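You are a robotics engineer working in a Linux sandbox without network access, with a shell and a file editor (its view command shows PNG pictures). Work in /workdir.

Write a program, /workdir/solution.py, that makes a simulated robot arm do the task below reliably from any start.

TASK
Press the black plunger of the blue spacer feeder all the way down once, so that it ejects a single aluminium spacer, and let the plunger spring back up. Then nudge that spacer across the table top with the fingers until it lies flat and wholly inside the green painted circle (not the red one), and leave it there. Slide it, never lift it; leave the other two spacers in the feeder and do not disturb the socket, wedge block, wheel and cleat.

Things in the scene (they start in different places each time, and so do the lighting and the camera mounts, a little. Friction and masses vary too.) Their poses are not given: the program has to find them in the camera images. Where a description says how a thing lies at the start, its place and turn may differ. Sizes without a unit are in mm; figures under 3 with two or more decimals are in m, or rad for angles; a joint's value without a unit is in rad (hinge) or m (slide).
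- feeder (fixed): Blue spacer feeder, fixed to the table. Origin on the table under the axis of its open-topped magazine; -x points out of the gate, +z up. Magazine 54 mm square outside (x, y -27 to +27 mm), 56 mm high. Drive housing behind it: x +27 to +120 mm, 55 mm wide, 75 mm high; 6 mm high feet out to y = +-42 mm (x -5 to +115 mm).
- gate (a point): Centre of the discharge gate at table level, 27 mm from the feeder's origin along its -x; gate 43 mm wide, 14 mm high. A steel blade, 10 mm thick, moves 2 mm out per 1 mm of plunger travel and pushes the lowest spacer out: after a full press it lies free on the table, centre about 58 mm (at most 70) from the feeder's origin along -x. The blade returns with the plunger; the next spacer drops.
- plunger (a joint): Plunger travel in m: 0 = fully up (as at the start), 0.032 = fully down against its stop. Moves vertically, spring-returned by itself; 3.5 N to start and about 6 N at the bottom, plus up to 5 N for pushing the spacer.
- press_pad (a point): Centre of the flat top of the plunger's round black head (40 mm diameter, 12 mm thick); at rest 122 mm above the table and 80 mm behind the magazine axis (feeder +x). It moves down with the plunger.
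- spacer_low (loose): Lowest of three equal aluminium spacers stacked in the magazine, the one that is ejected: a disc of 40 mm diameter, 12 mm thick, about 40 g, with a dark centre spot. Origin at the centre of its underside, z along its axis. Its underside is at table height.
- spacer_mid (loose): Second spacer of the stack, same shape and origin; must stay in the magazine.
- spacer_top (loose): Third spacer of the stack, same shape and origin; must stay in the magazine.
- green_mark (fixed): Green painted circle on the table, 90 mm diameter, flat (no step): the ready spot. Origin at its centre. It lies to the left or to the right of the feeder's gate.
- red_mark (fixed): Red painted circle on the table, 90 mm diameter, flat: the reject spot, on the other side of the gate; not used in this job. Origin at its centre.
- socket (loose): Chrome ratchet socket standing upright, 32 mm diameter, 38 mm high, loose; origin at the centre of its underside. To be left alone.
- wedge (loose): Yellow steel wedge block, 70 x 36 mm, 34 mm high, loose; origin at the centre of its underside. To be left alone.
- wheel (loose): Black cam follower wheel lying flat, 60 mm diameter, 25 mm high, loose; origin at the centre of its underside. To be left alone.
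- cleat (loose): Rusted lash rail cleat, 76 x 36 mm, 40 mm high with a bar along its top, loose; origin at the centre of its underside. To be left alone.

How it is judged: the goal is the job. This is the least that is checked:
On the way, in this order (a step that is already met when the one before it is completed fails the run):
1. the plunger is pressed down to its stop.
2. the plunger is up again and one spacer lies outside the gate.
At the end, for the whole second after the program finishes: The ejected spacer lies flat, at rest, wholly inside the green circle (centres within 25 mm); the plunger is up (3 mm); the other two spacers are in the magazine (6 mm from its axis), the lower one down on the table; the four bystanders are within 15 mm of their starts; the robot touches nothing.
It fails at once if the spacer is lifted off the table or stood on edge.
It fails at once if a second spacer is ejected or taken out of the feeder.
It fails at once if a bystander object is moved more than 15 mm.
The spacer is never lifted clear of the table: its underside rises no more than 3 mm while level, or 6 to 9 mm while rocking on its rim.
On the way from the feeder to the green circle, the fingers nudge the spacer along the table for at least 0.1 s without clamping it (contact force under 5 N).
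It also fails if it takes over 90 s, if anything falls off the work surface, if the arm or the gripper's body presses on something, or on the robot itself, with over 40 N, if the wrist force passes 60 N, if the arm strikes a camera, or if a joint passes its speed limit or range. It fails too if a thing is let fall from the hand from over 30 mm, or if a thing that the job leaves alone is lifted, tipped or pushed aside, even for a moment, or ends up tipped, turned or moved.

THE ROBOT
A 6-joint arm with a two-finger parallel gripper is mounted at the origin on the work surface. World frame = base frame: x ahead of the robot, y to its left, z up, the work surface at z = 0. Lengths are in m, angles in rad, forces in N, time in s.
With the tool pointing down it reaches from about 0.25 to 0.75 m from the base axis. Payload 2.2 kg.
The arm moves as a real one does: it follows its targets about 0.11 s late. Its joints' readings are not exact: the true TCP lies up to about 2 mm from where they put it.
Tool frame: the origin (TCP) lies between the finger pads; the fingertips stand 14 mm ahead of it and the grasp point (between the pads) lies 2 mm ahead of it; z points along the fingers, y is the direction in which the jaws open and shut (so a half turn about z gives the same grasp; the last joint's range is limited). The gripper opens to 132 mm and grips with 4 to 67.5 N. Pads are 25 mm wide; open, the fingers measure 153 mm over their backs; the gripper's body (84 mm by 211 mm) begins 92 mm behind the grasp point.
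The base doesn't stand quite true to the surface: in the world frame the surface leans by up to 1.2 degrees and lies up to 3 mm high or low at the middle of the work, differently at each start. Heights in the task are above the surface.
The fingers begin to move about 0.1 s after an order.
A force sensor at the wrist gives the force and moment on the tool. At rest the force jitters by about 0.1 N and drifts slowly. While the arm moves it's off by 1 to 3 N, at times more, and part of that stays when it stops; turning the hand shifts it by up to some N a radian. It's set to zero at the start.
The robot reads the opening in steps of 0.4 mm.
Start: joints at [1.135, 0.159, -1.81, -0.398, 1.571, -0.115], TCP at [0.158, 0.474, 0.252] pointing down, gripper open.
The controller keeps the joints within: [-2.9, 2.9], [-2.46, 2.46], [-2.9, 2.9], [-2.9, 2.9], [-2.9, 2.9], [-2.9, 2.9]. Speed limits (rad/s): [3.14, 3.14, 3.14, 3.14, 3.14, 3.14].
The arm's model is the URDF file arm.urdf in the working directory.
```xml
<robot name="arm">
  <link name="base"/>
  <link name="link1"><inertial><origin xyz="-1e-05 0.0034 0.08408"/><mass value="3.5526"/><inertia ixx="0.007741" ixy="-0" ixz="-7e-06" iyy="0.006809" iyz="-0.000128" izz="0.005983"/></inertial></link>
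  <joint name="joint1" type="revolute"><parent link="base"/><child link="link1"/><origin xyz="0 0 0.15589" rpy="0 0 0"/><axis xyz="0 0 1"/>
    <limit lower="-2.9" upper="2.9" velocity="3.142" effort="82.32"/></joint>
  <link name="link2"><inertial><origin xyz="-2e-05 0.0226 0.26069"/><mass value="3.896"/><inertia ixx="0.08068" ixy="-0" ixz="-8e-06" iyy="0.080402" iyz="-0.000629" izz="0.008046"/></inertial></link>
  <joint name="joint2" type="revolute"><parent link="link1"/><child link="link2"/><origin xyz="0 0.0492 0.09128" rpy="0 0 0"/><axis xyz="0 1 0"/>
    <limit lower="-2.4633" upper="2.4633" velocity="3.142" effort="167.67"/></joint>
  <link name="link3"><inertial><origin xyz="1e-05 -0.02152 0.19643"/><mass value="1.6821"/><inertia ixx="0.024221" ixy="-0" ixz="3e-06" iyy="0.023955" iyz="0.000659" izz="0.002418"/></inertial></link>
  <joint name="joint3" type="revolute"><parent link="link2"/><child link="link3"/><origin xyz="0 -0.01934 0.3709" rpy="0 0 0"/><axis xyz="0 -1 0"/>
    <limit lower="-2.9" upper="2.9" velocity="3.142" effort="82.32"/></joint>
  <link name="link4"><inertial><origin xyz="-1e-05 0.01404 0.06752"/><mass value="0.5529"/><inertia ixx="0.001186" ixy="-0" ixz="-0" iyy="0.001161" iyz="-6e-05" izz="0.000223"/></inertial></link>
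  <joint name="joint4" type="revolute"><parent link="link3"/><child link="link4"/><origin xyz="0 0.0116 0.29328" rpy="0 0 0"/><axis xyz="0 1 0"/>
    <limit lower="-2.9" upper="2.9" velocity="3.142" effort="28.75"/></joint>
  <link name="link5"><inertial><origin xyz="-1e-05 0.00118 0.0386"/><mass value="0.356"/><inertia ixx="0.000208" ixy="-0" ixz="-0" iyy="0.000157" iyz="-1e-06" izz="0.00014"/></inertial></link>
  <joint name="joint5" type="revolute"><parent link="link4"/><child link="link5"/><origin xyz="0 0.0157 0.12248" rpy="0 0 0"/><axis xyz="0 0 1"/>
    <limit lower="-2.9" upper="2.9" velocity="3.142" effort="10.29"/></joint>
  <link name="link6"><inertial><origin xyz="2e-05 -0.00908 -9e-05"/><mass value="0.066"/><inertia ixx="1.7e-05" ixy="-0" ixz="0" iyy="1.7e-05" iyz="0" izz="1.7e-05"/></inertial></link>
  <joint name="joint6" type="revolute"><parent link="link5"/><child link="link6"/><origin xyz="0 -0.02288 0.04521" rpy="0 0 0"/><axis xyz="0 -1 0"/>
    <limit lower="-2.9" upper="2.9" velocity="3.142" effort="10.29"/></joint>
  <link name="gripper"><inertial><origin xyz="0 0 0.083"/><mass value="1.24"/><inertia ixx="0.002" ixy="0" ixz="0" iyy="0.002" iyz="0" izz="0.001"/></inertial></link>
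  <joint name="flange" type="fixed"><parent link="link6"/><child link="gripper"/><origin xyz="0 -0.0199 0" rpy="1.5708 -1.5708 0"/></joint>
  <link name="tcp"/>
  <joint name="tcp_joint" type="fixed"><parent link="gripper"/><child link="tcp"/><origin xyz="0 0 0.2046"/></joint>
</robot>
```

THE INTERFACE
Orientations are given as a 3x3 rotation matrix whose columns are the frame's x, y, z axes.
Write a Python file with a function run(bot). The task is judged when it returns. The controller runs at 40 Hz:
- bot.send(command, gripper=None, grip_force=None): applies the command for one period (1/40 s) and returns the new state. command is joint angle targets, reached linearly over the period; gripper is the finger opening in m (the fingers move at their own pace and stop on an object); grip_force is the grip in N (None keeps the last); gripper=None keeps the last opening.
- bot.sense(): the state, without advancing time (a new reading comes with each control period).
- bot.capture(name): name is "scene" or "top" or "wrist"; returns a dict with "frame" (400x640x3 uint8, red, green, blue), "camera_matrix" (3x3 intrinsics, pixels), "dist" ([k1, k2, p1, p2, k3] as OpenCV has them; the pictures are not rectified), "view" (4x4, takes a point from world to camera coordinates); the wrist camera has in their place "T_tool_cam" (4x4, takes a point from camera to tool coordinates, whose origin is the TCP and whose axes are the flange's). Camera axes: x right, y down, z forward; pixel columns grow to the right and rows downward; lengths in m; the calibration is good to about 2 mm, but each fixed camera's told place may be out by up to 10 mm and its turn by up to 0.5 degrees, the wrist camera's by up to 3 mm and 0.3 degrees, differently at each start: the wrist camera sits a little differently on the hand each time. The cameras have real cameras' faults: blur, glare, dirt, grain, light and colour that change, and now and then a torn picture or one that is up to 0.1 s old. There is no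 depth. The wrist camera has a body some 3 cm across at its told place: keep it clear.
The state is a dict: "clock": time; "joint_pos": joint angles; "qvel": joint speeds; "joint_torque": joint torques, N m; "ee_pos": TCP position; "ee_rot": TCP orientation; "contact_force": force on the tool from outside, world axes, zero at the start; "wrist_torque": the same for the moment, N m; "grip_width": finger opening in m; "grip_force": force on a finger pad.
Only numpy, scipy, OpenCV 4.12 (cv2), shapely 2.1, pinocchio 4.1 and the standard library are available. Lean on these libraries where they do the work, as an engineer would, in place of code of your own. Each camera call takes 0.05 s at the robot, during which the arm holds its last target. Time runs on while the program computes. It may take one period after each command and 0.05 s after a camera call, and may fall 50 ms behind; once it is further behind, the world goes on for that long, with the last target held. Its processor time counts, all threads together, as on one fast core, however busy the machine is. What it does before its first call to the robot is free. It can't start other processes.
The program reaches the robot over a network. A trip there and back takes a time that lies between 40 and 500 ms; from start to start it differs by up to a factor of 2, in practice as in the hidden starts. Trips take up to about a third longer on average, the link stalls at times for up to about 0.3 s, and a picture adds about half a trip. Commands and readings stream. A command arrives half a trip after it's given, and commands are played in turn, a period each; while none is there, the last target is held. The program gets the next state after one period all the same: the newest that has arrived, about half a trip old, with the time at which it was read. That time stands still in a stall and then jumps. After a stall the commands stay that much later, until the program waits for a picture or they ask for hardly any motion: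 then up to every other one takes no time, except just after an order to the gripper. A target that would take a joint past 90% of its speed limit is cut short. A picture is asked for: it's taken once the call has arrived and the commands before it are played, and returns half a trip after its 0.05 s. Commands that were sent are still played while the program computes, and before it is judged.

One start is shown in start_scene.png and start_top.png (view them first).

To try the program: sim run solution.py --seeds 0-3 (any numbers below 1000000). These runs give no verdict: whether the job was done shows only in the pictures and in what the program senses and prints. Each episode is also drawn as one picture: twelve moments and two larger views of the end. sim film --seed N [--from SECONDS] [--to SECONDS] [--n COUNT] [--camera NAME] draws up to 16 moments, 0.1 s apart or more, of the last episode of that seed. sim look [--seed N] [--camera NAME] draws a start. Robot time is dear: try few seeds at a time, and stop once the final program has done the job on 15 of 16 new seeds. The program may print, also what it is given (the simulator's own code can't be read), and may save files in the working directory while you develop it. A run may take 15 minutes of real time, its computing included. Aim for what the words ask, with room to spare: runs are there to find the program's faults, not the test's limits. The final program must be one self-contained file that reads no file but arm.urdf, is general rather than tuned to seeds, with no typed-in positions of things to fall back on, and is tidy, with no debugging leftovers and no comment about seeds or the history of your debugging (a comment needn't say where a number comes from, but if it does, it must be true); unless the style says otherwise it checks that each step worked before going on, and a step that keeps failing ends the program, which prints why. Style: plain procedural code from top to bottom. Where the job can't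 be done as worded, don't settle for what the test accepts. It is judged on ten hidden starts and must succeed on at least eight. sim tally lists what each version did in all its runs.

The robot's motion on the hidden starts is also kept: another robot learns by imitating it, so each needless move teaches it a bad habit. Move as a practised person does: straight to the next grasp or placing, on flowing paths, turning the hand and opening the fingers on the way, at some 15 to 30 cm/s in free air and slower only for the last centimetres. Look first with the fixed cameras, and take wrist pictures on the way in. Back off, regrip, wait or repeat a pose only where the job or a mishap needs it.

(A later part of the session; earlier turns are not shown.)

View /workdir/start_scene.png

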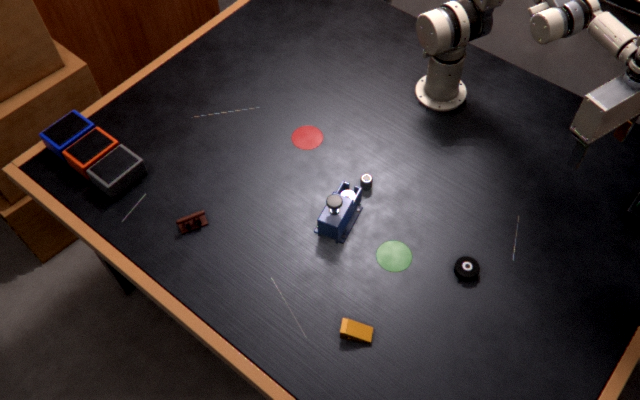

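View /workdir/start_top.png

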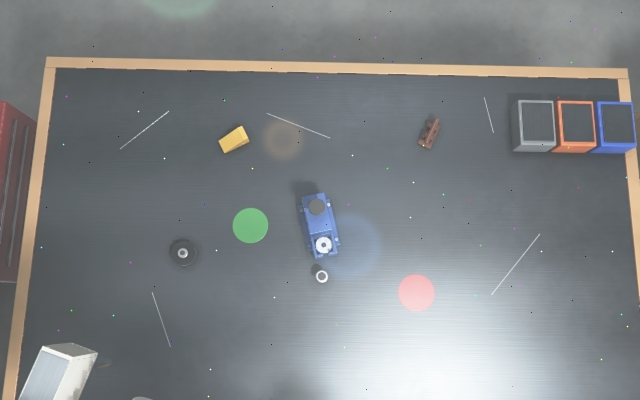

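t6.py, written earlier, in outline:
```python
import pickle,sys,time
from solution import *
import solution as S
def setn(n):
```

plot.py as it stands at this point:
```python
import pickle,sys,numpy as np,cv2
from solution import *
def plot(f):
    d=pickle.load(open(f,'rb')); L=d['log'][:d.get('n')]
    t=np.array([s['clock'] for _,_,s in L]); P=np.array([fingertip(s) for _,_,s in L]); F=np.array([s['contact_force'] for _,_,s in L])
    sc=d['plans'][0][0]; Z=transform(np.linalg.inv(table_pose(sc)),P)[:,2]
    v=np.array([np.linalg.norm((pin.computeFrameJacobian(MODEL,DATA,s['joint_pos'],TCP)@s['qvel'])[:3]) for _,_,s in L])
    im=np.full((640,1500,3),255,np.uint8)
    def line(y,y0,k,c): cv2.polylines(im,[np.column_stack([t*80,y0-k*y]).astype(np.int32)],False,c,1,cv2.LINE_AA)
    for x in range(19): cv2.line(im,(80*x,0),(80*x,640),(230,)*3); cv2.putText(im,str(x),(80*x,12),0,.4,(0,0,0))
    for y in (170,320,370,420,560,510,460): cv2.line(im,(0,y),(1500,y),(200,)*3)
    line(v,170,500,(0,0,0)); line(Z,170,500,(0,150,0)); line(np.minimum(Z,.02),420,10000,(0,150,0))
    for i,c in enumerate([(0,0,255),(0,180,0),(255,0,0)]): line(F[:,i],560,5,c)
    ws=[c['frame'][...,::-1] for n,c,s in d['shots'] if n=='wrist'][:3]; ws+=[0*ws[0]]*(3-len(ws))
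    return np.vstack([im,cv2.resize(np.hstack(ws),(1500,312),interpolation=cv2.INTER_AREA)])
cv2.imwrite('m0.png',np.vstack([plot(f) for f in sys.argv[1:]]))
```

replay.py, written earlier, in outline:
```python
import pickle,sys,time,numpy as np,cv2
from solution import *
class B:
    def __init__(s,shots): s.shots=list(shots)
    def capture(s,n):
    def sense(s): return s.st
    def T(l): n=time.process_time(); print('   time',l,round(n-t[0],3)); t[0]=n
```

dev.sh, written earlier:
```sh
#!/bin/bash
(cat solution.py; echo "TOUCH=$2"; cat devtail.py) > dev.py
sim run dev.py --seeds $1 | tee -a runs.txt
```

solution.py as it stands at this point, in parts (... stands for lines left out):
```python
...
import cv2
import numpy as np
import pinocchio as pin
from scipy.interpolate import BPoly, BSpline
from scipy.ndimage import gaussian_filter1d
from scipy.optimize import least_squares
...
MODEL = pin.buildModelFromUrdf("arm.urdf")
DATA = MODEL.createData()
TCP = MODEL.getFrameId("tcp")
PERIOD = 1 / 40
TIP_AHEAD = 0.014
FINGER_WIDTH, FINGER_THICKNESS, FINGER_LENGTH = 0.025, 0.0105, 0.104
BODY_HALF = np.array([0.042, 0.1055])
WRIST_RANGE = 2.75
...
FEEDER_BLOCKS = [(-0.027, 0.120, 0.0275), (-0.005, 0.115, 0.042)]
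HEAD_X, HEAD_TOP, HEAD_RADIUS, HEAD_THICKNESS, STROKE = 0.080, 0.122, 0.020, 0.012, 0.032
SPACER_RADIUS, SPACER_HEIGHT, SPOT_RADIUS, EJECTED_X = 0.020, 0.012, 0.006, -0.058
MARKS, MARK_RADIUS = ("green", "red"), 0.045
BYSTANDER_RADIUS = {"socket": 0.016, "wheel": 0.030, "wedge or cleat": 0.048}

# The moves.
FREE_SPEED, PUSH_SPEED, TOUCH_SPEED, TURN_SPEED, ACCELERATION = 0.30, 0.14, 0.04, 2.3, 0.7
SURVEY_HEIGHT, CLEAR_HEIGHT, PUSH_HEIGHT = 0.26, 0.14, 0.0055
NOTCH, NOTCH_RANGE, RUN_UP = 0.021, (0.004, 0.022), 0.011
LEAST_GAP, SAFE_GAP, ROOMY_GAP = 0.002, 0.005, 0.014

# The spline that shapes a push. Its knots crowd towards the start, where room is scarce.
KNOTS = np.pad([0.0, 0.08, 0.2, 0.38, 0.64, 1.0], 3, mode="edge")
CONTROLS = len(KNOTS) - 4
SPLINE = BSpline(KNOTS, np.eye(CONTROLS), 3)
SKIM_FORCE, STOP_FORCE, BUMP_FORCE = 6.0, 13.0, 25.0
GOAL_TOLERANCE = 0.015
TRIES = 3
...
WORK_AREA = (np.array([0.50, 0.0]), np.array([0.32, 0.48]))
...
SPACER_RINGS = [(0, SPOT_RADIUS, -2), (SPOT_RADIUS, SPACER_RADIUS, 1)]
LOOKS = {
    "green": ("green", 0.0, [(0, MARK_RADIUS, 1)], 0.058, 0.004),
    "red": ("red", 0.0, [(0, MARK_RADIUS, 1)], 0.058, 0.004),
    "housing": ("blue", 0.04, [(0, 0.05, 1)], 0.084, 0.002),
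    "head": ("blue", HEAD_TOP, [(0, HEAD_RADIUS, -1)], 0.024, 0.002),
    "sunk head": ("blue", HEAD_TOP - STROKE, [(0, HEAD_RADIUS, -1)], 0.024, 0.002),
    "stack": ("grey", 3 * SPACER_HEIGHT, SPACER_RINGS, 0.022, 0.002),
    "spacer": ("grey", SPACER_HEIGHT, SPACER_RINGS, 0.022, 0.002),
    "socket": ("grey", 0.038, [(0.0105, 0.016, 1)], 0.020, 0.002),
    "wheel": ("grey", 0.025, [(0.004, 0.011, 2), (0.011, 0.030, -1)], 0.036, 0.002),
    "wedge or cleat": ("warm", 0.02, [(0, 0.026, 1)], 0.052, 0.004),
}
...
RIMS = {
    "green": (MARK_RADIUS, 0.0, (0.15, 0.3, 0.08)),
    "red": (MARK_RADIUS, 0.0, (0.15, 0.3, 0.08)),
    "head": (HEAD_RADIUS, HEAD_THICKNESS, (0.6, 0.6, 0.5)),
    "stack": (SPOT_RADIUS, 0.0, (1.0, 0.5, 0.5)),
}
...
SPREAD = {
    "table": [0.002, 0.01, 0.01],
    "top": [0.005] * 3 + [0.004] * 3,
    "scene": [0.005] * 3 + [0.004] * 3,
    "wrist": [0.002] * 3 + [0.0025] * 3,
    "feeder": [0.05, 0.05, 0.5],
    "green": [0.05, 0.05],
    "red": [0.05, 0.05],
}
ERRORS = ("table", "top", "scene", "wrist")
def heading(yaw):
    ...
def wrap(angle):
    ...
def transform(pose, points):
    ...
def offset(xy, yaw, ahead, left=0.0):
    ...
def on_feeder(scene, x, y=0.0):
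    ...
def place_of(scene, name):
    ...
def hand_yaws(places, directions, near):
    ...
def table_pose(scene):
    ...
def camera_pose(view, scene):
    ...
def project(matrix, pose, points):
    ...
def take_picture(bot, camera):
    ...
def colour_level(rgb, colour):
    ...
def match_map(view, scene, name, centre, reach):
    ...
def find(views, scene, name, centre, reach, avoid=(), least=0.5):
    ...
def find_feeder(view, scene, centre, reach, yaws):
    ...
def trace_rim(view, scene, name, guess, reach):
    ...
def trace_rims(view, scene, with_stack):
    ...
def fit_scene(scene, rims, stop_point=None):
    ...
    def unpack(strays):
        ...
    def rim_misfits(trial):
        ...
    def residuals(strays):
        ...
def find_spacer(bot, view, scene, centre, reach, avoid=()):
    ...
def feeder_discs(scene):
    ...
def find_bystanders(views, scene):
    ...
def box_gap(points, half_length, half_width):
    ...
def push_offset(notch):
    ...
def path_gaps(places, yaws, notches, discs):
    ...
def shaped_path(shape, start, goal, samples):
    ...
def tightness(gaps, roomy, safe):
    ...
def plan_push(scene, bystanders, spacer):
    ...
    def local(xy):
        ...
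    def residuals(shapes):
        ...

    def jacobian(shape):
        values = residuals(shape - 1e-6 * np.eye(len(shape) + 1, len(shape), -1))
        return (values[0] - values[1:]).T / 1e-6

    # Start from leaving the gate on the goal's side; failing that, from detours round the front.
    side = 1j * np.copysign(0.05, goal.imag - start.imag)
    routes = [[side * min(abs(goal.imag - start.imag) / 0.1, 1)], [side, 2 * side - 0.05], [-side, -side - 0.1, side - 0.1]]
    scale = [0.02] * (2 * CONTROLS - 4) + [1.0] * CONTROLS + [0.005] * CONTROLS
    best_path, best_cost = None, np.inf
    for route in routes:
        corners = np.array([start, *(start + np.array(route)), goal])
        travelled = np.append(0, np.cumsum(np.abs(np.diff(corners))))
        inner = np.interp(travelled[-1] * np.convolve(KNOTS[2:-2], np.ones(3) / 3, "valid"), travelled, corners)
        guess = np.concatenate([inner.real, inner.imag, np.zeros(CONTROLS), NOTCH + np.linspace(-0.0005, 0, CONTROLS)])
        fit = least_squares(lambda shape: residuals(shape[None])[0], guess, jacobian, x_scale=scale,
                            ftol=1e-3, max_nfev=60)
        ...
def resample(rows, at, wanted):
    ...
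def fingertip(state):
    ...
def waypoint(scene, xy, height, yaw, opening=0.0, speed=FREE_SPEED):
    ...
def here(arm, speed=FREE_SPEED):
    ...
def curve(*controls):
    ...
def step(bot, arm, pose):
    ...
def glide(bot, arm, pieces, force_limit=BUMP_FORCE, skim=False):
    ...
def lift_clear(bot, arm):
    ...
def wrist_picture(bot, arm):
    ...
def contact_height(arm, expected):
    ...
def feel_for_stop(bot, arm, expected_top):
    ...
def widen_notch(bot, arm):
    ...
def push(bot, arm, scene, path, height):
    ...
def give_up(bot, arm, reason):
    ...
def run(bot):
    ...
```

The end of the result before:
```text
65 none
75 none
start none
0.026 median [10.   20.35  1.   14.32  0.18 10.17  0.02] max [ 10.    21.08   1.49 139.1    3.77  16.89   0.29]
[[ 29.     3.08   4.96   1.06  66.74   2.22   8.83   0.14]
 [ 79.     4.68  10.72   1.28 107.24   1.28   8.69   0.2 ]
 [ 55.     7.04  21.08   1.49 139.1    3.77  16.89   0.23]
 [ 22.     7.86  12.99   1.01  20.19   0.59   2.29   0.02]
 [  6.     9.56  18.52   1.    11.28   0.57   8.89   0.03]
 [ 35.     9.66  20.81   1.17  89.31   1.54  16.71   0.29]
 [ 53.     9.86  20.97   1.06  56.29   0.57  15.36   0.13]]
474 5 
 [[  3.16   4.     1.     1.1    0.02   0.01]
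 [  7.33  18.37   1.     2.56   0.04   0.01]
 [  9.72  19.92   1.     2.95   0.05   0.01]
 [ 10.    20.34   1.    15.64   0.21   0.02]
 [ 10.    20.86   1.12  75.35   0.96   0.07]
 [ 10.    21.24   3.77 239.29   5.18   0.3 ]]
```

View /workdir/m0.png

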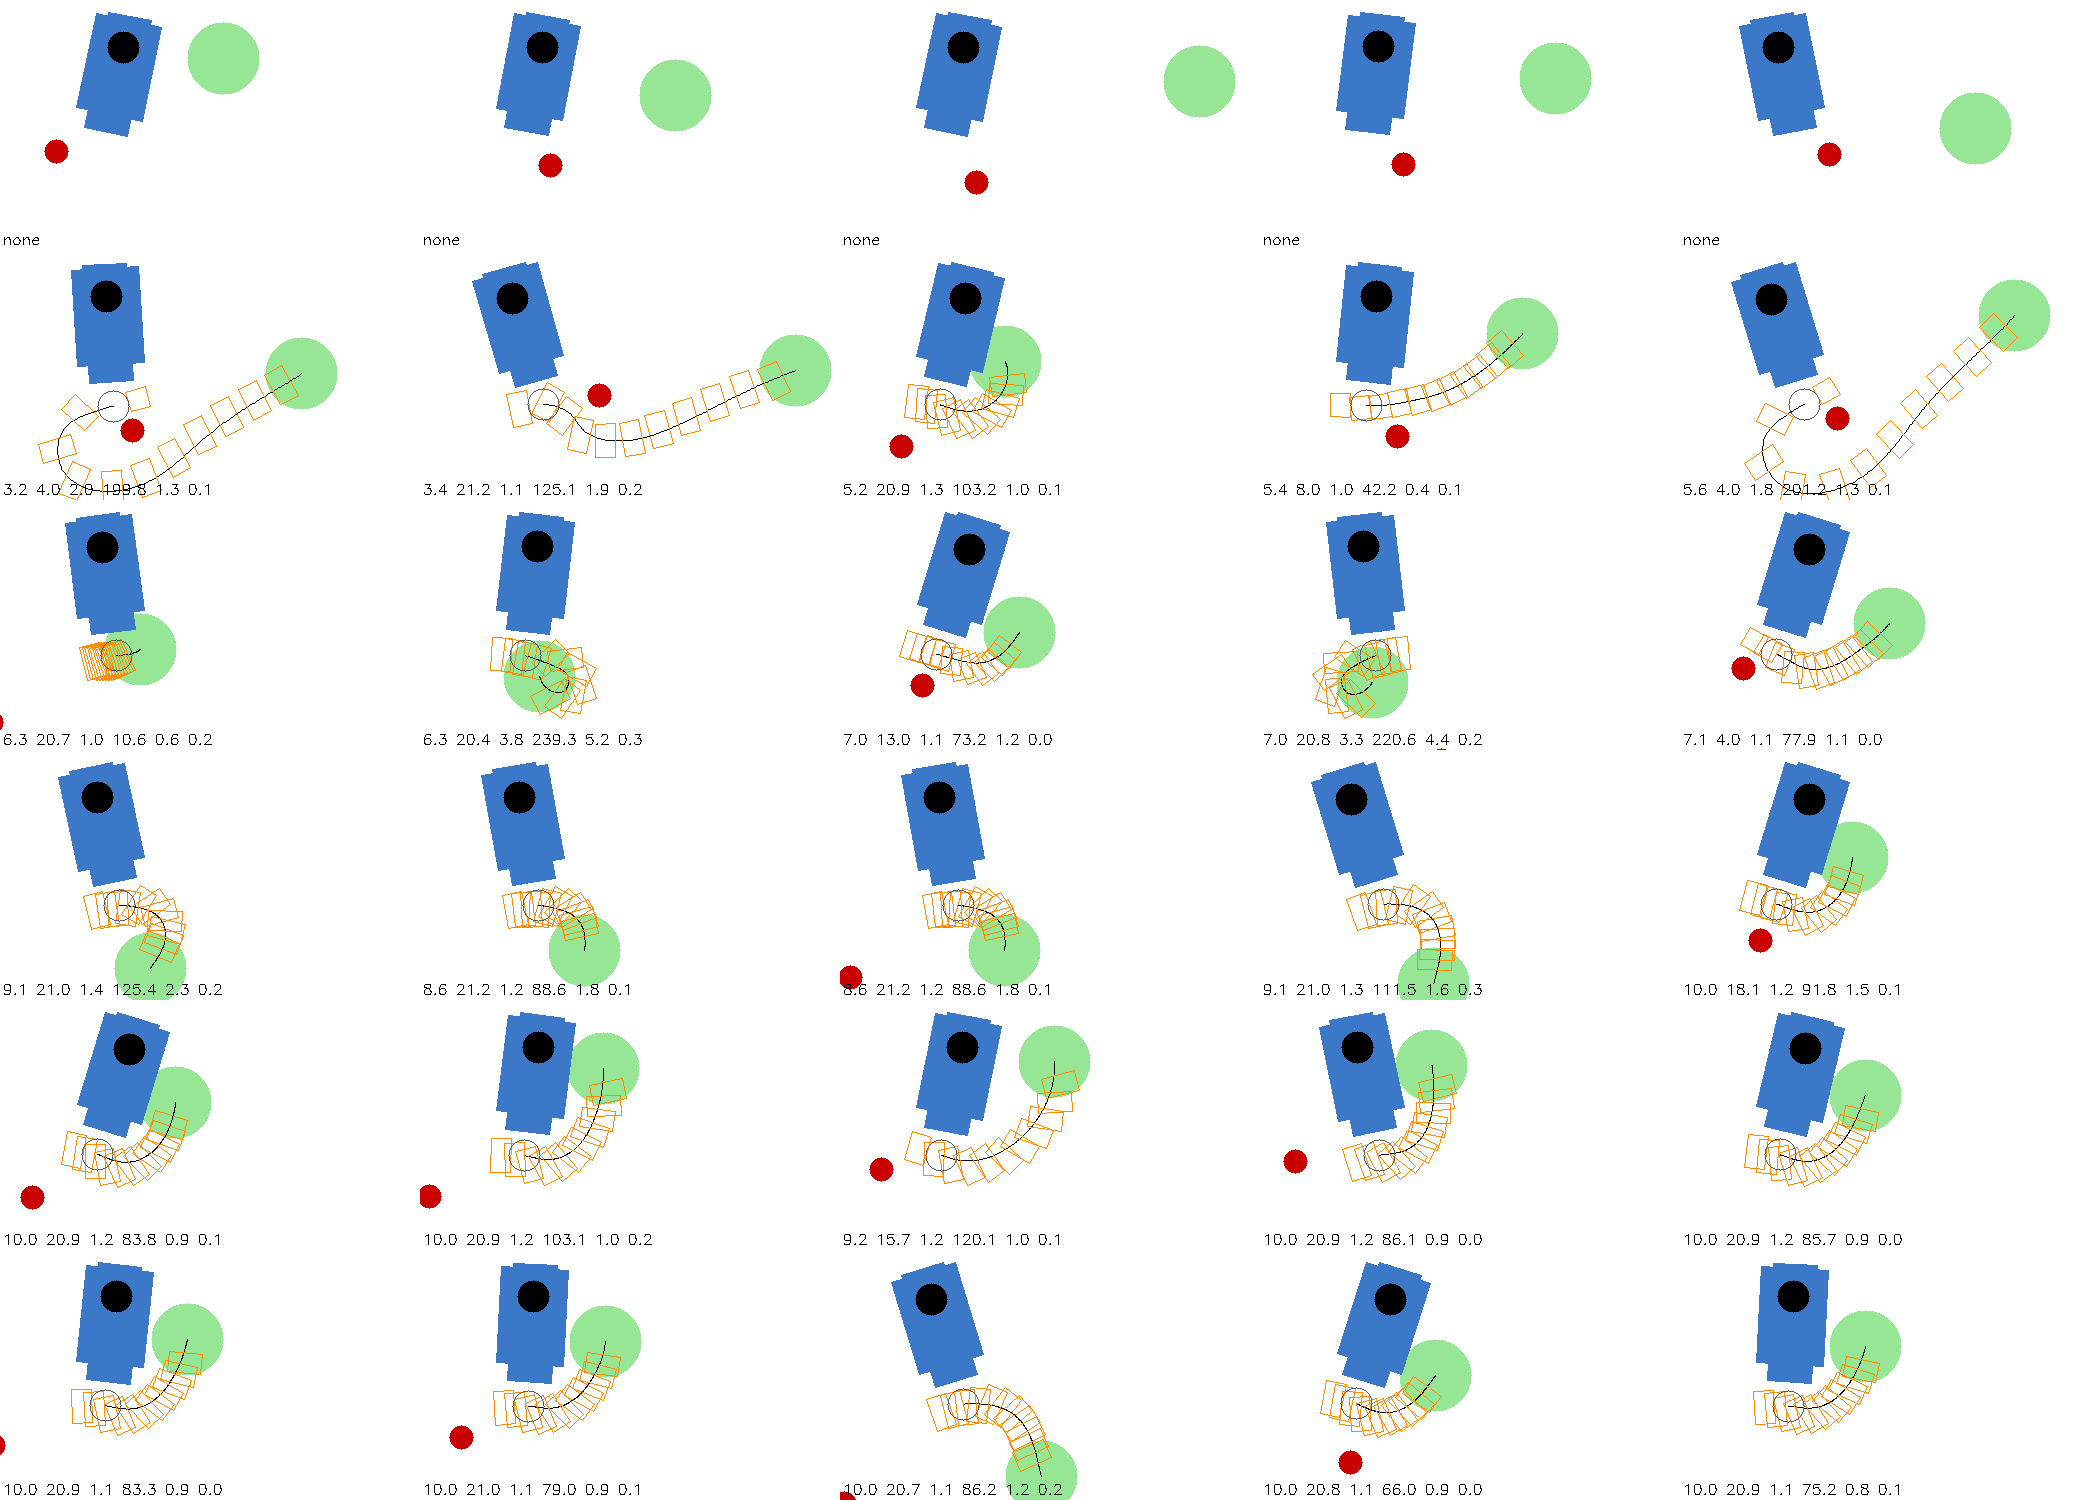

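```bash
cd /workdir; cat > t12.py <<'E'
import os; os.environ['OMP_NUM_THREADS']='1'; os.environ['OPENBLAS_NUM_THREADS']='1'
from t6 import *
from multiprocessing import Pool
XS=range(-30,-131,-10); YS=range(100,-101,-10)
def one(a):
    g,x,y=a; scene={'feeder':np.array([.5,0,0.]),'green':np.array([.5+g[0],g[1]])}; so=np.array([.5+x/1e3,y/1e3]); sp=on_feeder(scene,-.0578)
    if np.linalg.norm(so-sp)<.035 or box_gap(complex(x,y)/1e3-.046,.074,.0275)<.022: return '   .',0
    t=time.process_time(); p=plan_push(scene,[('socket',so)],sp); t=time.process_time()-t
    if p is None: return '   X',t
    return '%3d'%round(p[:,4].min()*1000)+('*' if abs(np.diff(p[:,2])).sum()>2.8 else ' '),t
if __name__=='__main__':
  with Pool(4) as P:
    for g in ((.01,.25),(-.08,.16)):
        r=P.map(one,[(g,x,y) for x in XS for y in YS]); print('green',g,'X',sum('X' in a for a,_ in r),'tmax %.2f'%max(t for _,t in r)); print('    ',*['%3d '%y for y in YS],sep='')
        for i,x in enumerate(XS): print('%4d'%x,*[a for a,_ in r[i*len(YS):(i+1)*len(YS)]],sep='')
E
python3 t12.py
```

```text
green (0.01, 0.25) X 21 tmax 0.39
    100  90  80  70  60  50  40  30  20  10   0 -10 -20 -30 -40 -50 -60 -70 -80 -90 -100 
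 -30 11  11  11  11  10   9    .   .   .   .   .   .   .   .   .  9  10  11  11  11  11 
 -40 11  11  10  10   8   3*   .   .   .   .   .   .   .   .   .  5*  6*  5  11  11  11 
 -50 10  10   9   8    X   X   X   .   .   .   .   .   .   .   X   X  3*   X 11  11  11 
 -60 10   8   6   3*   X   X   X   .   .   .   .   .   .   .   X   X  2    X 11  11  11 
 -70  9   8*   X  4    X   X   X   .   .   .   .   .   .   .   X   X   X 11  11  11  11 
 -80 11  10   8   5   3    X  4*  1*   .   .   .   .   .  1   5    X  3  11  11  11  11 
 -90 11  11  11  10   7   5   4   5*  1    .   .   .  2   8   8   9   9   9  11  11  11 
-100 11  11  11  11  11  10   9   8   8   6   6   7  10  10  10  10  10  11  11  11  11 
-110 11  11  11  11  11  11  11  11  11  11  11  11  11  11  11  11  11  11  11  11  11 
-120 11  11  11  11  11  11  11  11  11  11  11  11  11  11  11  11  11  11  11  11  11 
-130 11  11  11  11  11  11  11  11  11  11  11  11  11  11  11  11  11  11  11  11  11 
green (-0.08, 0.16) X 15 tmax 0.43
    100  90  80  70  60  50  40  30  20  10   0 -10 -20 -30 -40 -50 -60 -70 -80 -90 -100 
 -30 11  11  11  11  10   9    .   .   .   .   .   .   .   .   .  9  10  11  11  11  11 
 -40 11  11  10  10   6   5    .   .   .   .   .   .   .   .   .  5   8   5  11  11  11 
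 -50 11  10  10   7   5    X   X   .   .   .   .   .   .   .   X   X  4*  7* 11  11  11 
 -60 10  10   8   3*  2*   X   X   .   .   .   .   .   .   .   X   X  3   5* 11  11  11 
 -70 10   9   6   5    X   X   X   .   .   .   .   .   .   .   X   X  2   4* 11  11  11 
 -80 10   8   7*  6*  3    X  4*  1*   .   .   .   .   .  1*  5    X  4  10  11  11  11 
 -90 10   9   9   8   7   5   6*  3*  1    .   .   .  2   8   9   8   9   9  11  11  11 
-100 11  11  11  11  10  10   9   8   8   6   6   7  10  10  11  10  10  11  11  11  11 
-110 11  11  11  11  11  11  11  11  11  11  11  11  11  11  11  11  11  11  11  11  11 
-120 11  11  11  11  11  11  11  11  11  11  11  11  11  11  11  11  11  11  11  11  11 
-130 11  11  11  11  11  11  11  11  11  11  11  11  11  11  11  11  11  11  11  11  11
```

```bash
cd /workdir; cat > t13.py <<'E'
import pickle,glob
from solution import *
for f in sorted(glob.glob('data/r_*'))[2:]:
    d=pickle.load(open(f,'rb')); sc,by,sp,p=d['plans'][0]; P=transform(np.linalg.inv(table_pose(sc)),[fingertip(s) for _,_,s in d['log']])
    land=offset(p[0,:2],p[0,2],-push_offset(p[0,3])-.011); o=[]
    for h in (.056,.038,.012):
        i=np.argmax(P[:,2]<h); e=P[i,:2]-land; o.append('%5.1f %5.1f |'%(1000*e@heading(p[0,2]),1000*e@heading(p[0,2]+np.pi/2)))
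    print(*o)
E
python3 t13.py
python3 - <<'E'
s=open('/workdir/solution.py').read()
a=s.index("    routes = [[side *"); b=s.index("    scale = [0.02]")
s=s[:a]+'''    routes = [[side * min(abs(goal.imag - start.imag) / 0.1, 1)], [side, 2 * side - 0.05],
              [0.4 * side, 0.8 * side - 0.05, 2 * side - 0.07], [-0.4 * side, -0.6 * side - 0.06, side - 0.08],
              [-side, -side - 0.1, side - 0.1]]
'''+s[b:]
s=s.replace("(0.004, 0.022), 0.011","(0.004, 0.022), 0.008")
open('/workdir/solution.py','w').write(s)
E
python3 t12.py
```

```text
  0.7   2.1 |   0.3   1.3 |   0.4   1.8 |
  0.1  -1.3 |   0.0  -0.9 |  -0.1  -1.3 |
  0.4   1.8 |   0.5   1.3 |   0.7   0.8 |
 -0.3   1.4 |  -0.5   0.9 |  -0.6   0.8 |
 -4.1  -2.7 |  -4.0  -2.8 |  -1.1  -1.5 |
  0.1  -1.3 |   0.1  -0.8 |   0.1  -1.2 |
  0.4  -1.6 |   0.3  -1.1 |   0.6  -1.6 |
 -0.5  -1.4 |  -0.7  -1.1 |  -1.0  -1.3 |
green (0.01, 0.25) X 17 tmax 0.57
    100  90  80  70  60  50  40  30  20  10   0 -10 -20 -30 -40 -50 -60 -70 -80 -90 -100 
 -30 11  11  11  11  10   9    .   .   .   .   .   .   .   .   .  9   7* 11  11  11  11 
 -40 11  11  10  10   8   5    .   .   .   .   .   .   .   .   .  4*  6*  8  11  11  11 
 -50 10  10  10   8   3    X   X   .   .   .   .   .   .   .   X   X  3*  8  11  11  11 
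 -60 10   9   5   5   2    X   X   .   .   .   .   .   .   .   X   X  4* 10  11  11  11 
 -70  9   8   7   5*   X   X   X   .   .   .   .   .   .   .   X   X   X 11  11  11  11 
 -80 11  10   8   5   3    X  4*   X   .   .   .   .   .  1   5    X  8  11  11  11  11 
 -90 11  11  11   9   7   5   4   5*  1    .   .   .  2   8   8   9   9  10  11  11  11 
-100 11  11  11  11  11  10   9   8   8   6   6   7  10  10  10  10  10  11  11  11  11 
-110 11  11  11  11  11  11  11  11  11  11  11  11  11  11  11  11  11  11  11  11  11 
-120 11  11  11  11  11  11  11  11  11  11  11  11  11  11  11  11  11  11  11  11  11 
-130 11  11  11  11  11  11  11  11  11  11  11  11  11  11  11  11  11  11  11  11  11 
green (-0.08, 0.16) X 13 tmax 0.52
    100  90  80  70  60  50  40  30  20  10   0 -10 -20 -30 -40 -50 -60 -70 -80 -90 -100 
 -30 11  11  11  11  10   9    .   .   .   .   .   .   .   .   .  8* 10  11  11  11  11 
 -40 11  11  10  10   8   5    .   .   .   .   .   .   .   .   .  4   8   8  11  11  11 
 -50 11  10  10   7   4    X   X   .   .   .   .   .   .   .   X   X  4   8  11  11  11 
 -60 10  10   8   5   2    X   X   .   .   .   .   .   .   .   X   X  3  10  11  11  11 
 -70 10   9   7   5    X   X   X   .   .   .   .   .   .   .   X   X  4  11  11  11  11 
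 -80 10   8   7*  7*  4*  5*  4*  1*   .   .   .   .   .  1   5   7   8  11  11  11  11 
 -90 10   9   8   8   7   5   6*  5*  1    .   .   .  2   8   9   8   9  10  11  11  11 
-100 11  11  11  11  10  10   9   8   8   6   6   7  10  10  11  10  10  11  11  11  11 
-110 11  11  11  11  11  11  11  11  11  11  11  11  11  11  11  11  11  11  11  11  11 
-120 11  11  11  11  11  11  11  11  11  11  11  11  11  11  11  11  11  11  11  11  11 
-130 11  11  11  11  11  11  11  11  11  11  11  11  11  11  11  11  11  11  11  11  11
```

```bash
cd /workdir; mkdir -p old; mv data/r_* old/; for s in 65 1 29 35; do ./dev.sh $s 0; done; python3 plot.py $(ls data/r_* | head -2)
```

View /workdir/m0.png

```text
seed 65: ran (17.27 s, 0.54 s of it while the program computed)
  peaks (forces smoothed over 0.04 s; joint_speed as a share of its limit): {'wrist_N': 26.17, 'joint_speed': 0.63}
  printed:
    fit 12 -> t:g60 t:r60 t:s60 t:h49 s:g60 s:r60 s:s60 s:h42 w:g60 w:r60 w:s60 w:h41 table [ 0.0001 -0.0032  0.0056] wrist [-0.0005 -0.0005  0.0006 -0.0006 -0.0011 -0.0008]
    fit 13 -> t:g60 t:r60 t:s60 t:h49 s:g60 s:r60 s:s60 s:h42 w:g60 w:r60 w:s60 w:h41 w:h45 table [ 0.     -0.004   0.0048] wrist [ 0.0019 -0.0013  0.0005 -0.0006 -0.0002 -0.0009]
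    plan gap 0.0076 notch 0.022 turn 1.44 spacer-nominal [-0.0015  0.0008] ['wheel', 'socket', 'wedge or cleat', 'wedge or cleat']
    Done: the spacer lies 2.4 mm from the centre of the green circle.
    clock 15.2167 max pad force 0.07 stop ticks 18
    moved mm (top x4, scene x4) 0.1 0.1 3.4 4.7 0.0 - 0.1 33.3
    data/r_1799215986.493.pkl
seed 65 drawn, picture: /workdir/pics/film_13_65.png
1 run
seed 1: ran (14.23 s, 0.39 s of it while the program computed)
  peaks (forces smoothed over 0.04 s; joint_speed as a share of its limit): {'wrist_N': 19.51, 'joint_speed': 0.6}
  printed:
    fit 12 -> t:g60 t:r60 t:s60 t:h47 s:g60 s:r60 s:s60 s:h41 w:g60 w:r60 w:s60 w:h49 table [0.001  0.005  0.0131] wrist [-0.0009 -0.0005  0.0026  0.0014 -0.0001 -0.0003]
    fit 13 -> t:g60 t:r60 t:s60 t:h47 s:g60 s:r60 s:s60 s:h41 w:g60 w:r60 w:s60 w:h49 w:h40 table [0.0012 0.004  0.0122] wrist [ 0.002  -0.0017  0.0022  0.0022  0.001  -0.0003]
    plan gap 0.0113 notch 0.0207 turn 0.63 spacer-nominal [-0.0011  0.0001] ['wheel', 'socket', 'wedge or cleat', 'wedge or cleat']
    Done: the spacer lies 1.5 mm from the centre of the green circle.
    clock 12.3583 max pad force 0.08 stop ticks 15
    moved mm (top x4, scene x4) 0.0 0.7 3.8 3.7 0.1 0.2 0.1 20.5
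    data/r_1799216000.179.pkl
seed 1 drawn, picture: /workdir/pics/film_14_1.png
1 run
seed 29: ran (17.49 s, 0.46 s of it while the program computed)
  peaks (forces smoothed over 0.04 s; joint_speed as a share of its limit): {'wrist_N': 24.7, 'joint_speed': 0.61}
  printed:
    fit 12 -> t:g60 t:r60 t:s60 t:h54 s:g60 s:r60 s:s60 s:h47 w:g54 w:r60 w:s60 w:h40 table [ 0.0004 -0.0216  0.0032] wrist [ 0.0006 -0.0013  0.0024  0.0001 -0.0003  0.0007]
    fit 13 -> t:g60 t:r60 t:s60 t:h54 s:g60 s:r60 s:s60 s:h47 w:g54 w:r60 w:s60 w:h40 w:h37 table [ 0.0026 -0.0221  0.0009] wrist [ 0.0006 -0.0022  0.0007  0.0006 -0.0003  0.0006]
    plan gap 0.0008 notch 0.004 turn 1.01 spacer-nominal [-0.001 -0.   ] ['wheel', 'socket', 'wedge or cleat', 'wedge or cleat']
    Done: the spacer lies 2.3 mm from the centre of the green circle.
    clock 15.4 max pad force 0.06 stop ticks 24
    moved mm (top x4, scene x4) 0.0 - 0.2 0.1 0.1 - 0.3 2.1
    data/r_1799216014.093.pkl
seed 29 drawn, picture: /workdir/pics/film_15_29.png
1 run
seed 35: ran (15.61 s, 0.44 s of it while the program computed)
  peaks (forces smoothed over 0.04 s; joint_speed as a share of its limit): {'wrist_N': 19.08, 'joint_speed': 0.56}
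  printed:
    fit 12 -> t:g60 t:r60 t:s60 t:h47 s:g60 s:r60 s:s60 s:h53 w:g52 w:r42 w:s60 w:h42 table [0.0012 0.0092 0.0012] wrist [ 0.0003 -0.0004  0.      0.0002  0.0014  0.0016]
    fit 14 -> t:g60 t:r60 t:s60 t:h47 s:g60 s:r60 s:s60 s:h53 w:g52 w:r42 w:s60 w:h42 w:g49 w:h30 table [ 0.001   0.0118 -0.0001] wrist [-0.0002 -0.0012 -0.0006  0.0014  0.0005  0.0012]
    plan gap 0.0099 notch 0.021 turn 1.35 spacer-nominal [-0.0006 -0.0007] ['wheel', 'socket', 'wedge or cleat', 'wedge or cleat']
    Done: the spacer lies 1.8 mm from the centre of the green circle.
    clock 13.5667 max pad force 0.07 stop ticks 19
    moved mm (top x4, scene x4) 0.8 0.6 29.1 0.2 - - 1.9 4.6
    data/r_1799216027.771.pkl
seed 35 drawn, picture: /workdir/pics/film_16_35.png
1 run
```

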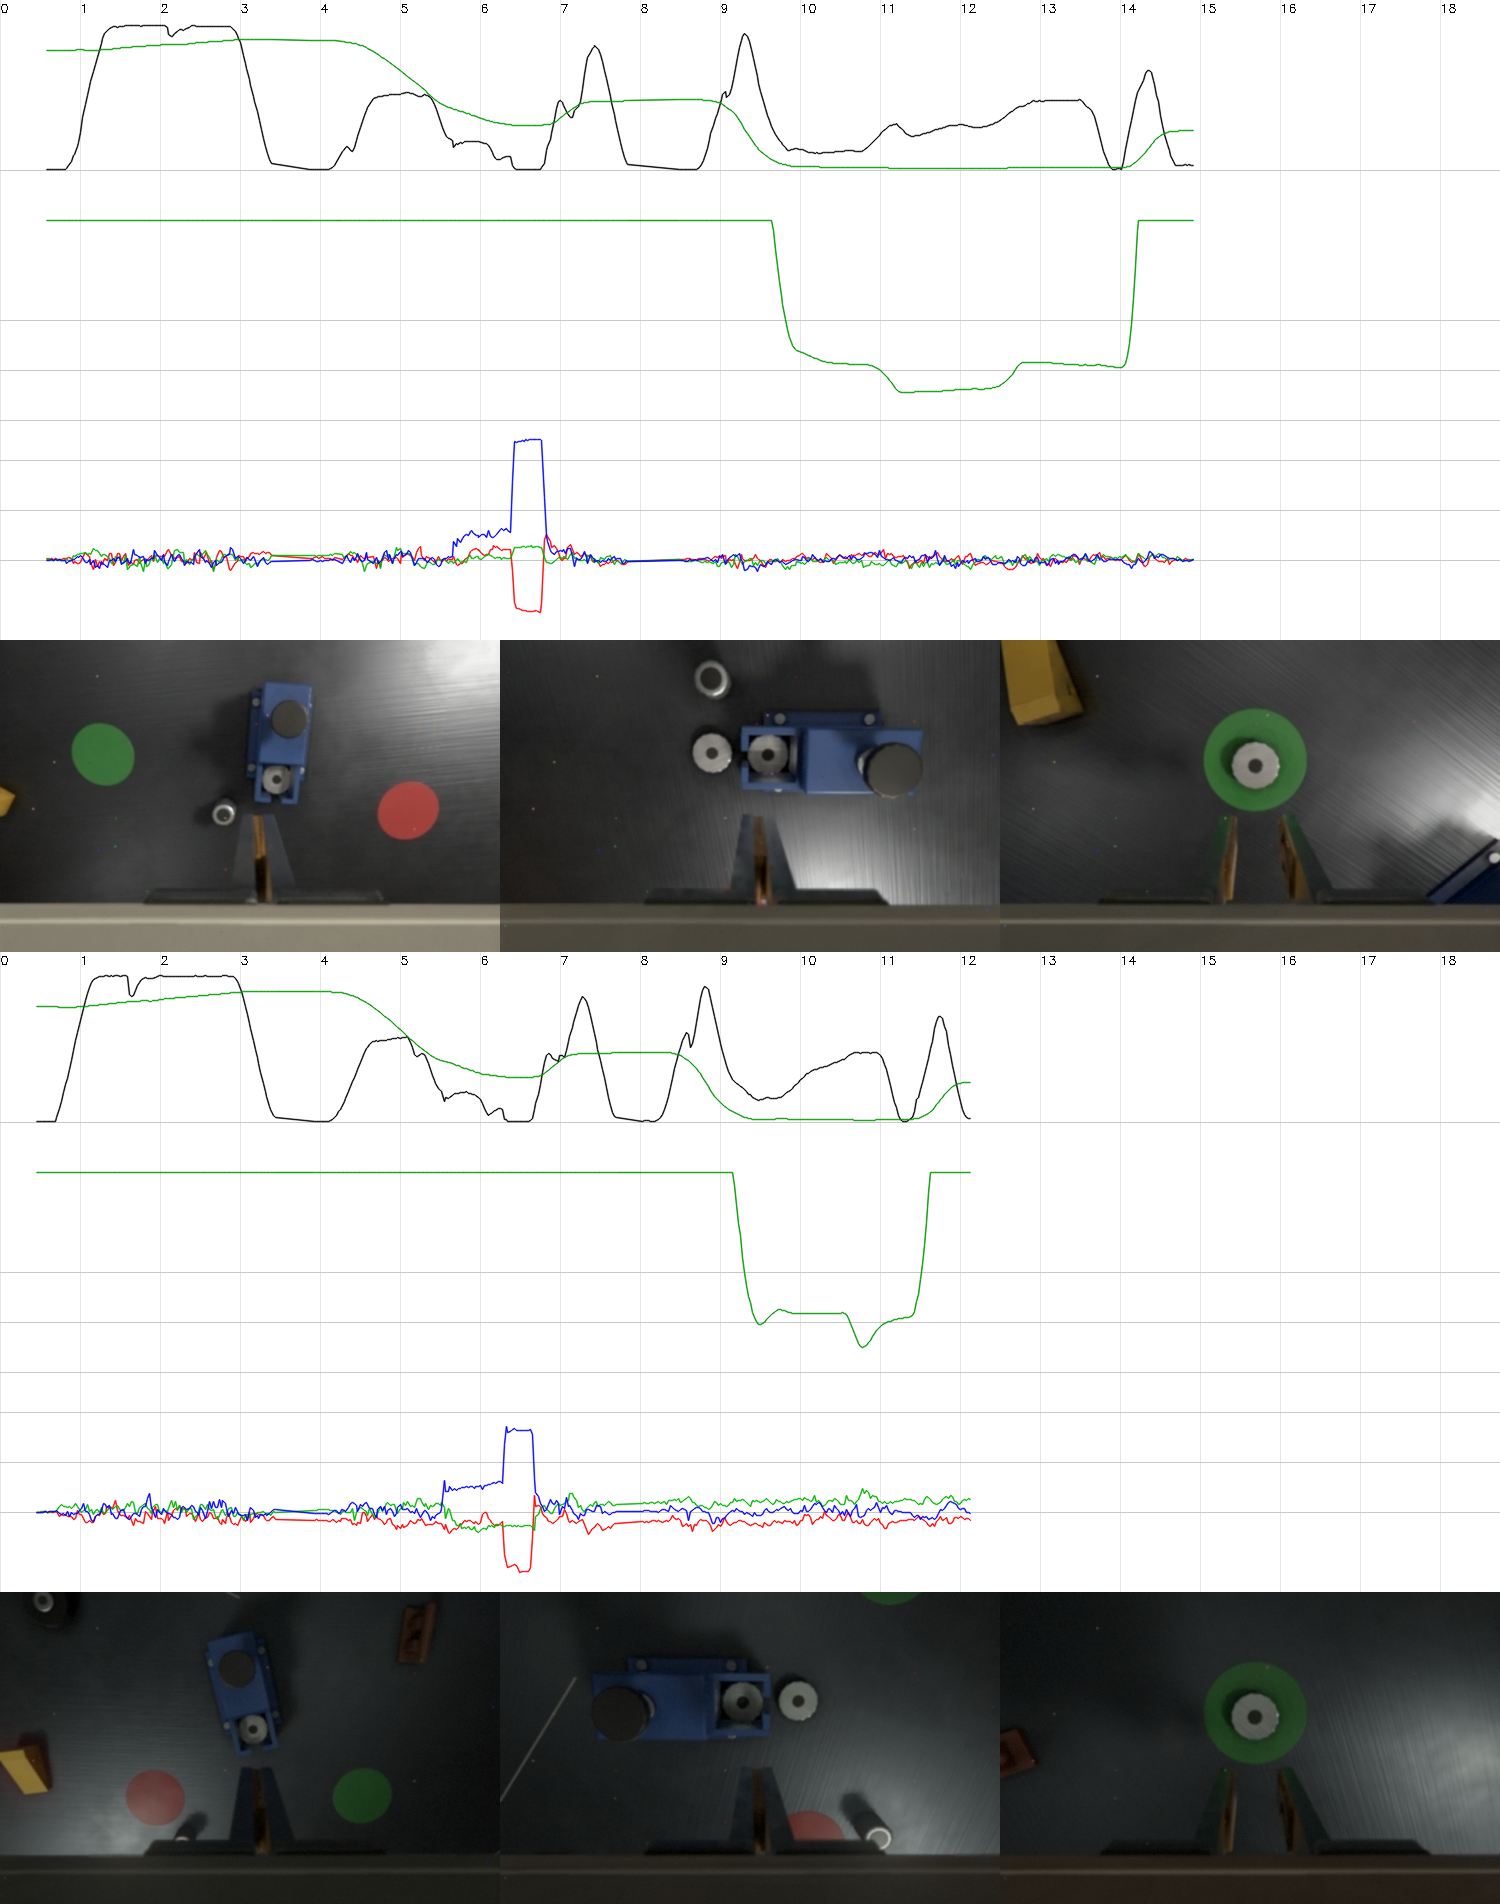

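```bash
cd /workdir; cat > audit.py <<'E'
import pickle,sys
from replay import *
rows=[]
for f in sys.argv[1:]:
    d=pickle.load(open(f,'rb'))
    if not d['plans']: print(f,'no plan'); continue
    sc,by,sp,p=d['plans'][0]; vs=[take_picture(B([sh]),sh[0]) for sh in d['shots']]; w=[v for v in vs if v['camera']=='wrist']
    m=lambda v,n,c,r=.004:float(match_map(v,sc,n,c,r).max()); so=dict(by).get('socket')
    print(f[-11:-4],'head up/down %.2f %.2f'%(m(w[1],'head',place_of(sc,'head')),m(w[1],'sunk head',place_of(sc,'head'))),'spacer %.2f %.2f'%(m(w[1],'spacer',sp),m(w[-1],'spacer',sc['green'],.015)),
      'stack %.2f head %.2f'%(m(w[0],'stack',place_of(sc,'stack')),m(w[0],'head',place_of(sc,'head'))),'housing %.2f %.2f'%tuple(m(v,'housing',on_feeder(sc,.05),.04) for v in vs[:2]),'socket %.2f %.2f %.2f'%tuple(m(v,'socket',so) for v in vs[:2]+w[:1]),end=' moved')
    if 'end_top' not in d: print(); continue
    row=[]
    for name,xy in by:
        o=[]
        for a in vs[:2]:
            b=take_picture(B([(a['camera'],d['end_'+a['camera']],None)]),a['camera']); u,v=np.round(project(a['matrix'],camera_pose(a,sc),[*xy,.03])).astype(int); h=8 if name=='socket' else 16
            A=a['rgb'][v-h:v+h+1,u-h:u+h+1]; Bm=b['rgb'][v-h-8:v+h+9,u-h-8:u+h+9]
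            A,Bm=(cv2.resize(x,None,fx=4,fy=4,interpolation=cv2.INTER_CUBIC) for x in (A,Bm)); r=cv2.matchTemplate(Bm,A,cv2.TM_CCOEFF_NORMED); _,val,_,loc=cv2.minMaxLoc(r)
            o.append((val,np.hypot(loc[0]-32,loc[1]-32)/4*2.5))
            if name=='socket': row+=[cv2.resize(x['rgb'][v-24:v+25,u-24:u+25,::-1].astype(np.uint8),(196,196)) for x in (a,b)]
        val,mm=max(o); print(' %s %s'%(name[:2],'%.1f'%mm if val>.75 else '?'),end='')
    print(); rows.append(np.hstack(row))
if rows:
    rows+=[0*rows[0]]*(len(rows)%2); cv2.imwrite('m1.png',np.vstack([np.hstack(rows[i:i+2]) for i in range(0,len(rows),2)]))
E
python3 audit.py old/r_* data/r_*
```

View /workdir/m1.png

```text
757.681 head up/down 0.66 0.56 spacer 0.74 0.75 stack 0.57 head 0.93 housing 0.65 0.70 socket 0.78 0.72 0.00 moved
759.782 head up/down 0.64 0.53 spacer 0.71 0.73 stack 0.66 head 0.93 housing 0.66 0.64 socket 0.77 0.71 0.00 moved
530.890 head up/down 0.66 0.54 spacer 0.70 0.71 stack 0.64 head 0.76 housing 0.61 0.69 socket 0.21 0.49 0.64 moved
547.220 head up/down 0.56 0.50 spacer 0.72 0.75 stack 0.61 head 0.77 housing 0.37 0.68 socket 0.83 0.67 0.58 moved
566.859 head up/down 0.62 0.54 spacer 0.60 0.79 stack 0.63 head 0.85 housing 0.62 0.68 socket 0.77 0.71 0.00 moved
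583.444 head up/down 0.63 0.51 spacer 0.72 0.77 stack 0.67 head 0.73 housing 0.66 0.66 socket 0.79 0.69 0.77 moved
702.215 head up/down 0.60 0.58 spacer 0.75 0.80 stack 0.66 head 0.86 housing 0.69 0.67 socket 0.74 0.69 0.00 moved wh 0.0 so 0.0 we 0.0 we 0.0
728.202 head up/down 0.64 0.54 spacer 0.73 0.77 stack 0.59 head 0.87 housing 0.63 0.65 socket 0.76 0.75 0.77 moved wh 0.0 so 0.0 we 0.0 we 0.9
745.951 head up/down 0.55 0.55 spacer 0.73 0.79 stack 0.61 head 0.95 housing 0.65 0.67 socket 0.78 0.64 0.35 moved wh 0.0 so ? we 0.0 we 0.0
762.370 head up/down 0.64 0.54 spacer 0.76 0.60 stack 0.62 head 0.84 housing 0.62 0.73 socket 0.78 0.30 0.00 moved wh 0.6 so 0.0 we 0.0 we 0.6
986.493 head up/down 0.64 0.53 spacer 0.73 0.76 stack 0.59 head 0.87 housing 0.63 0.65 socket 0.76 0.75 0.76 moved wh 0.0 so 0.0 we 0.0 we 0.9
000.179 head up/down 0.65 0.59 spacer 0.74 0.73 stack 0.57 head 0.93 housing 0.65 0.70 socket 0.81 0.73 0.00 moved wh 0.0 so 0.0 we 0.0 we 0.0
014.093 head up/down 0.56 0.53 spacer 0.74 0.80 stack 0.60 head 0.94 housing 0.65 0.67 socket 0.78 0.64 0.34 moved wh 0.0 so ? we 0.0 we 0.0
027.771 head up/down 0.66 0.57 spacer 0.73 0.80 stack 0.59 head 0.93 housing 0.62 0.72 socket 0.77 0.33 0.00 moved wh 0.0 so 0.0 we 0.0 we 3.8
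```

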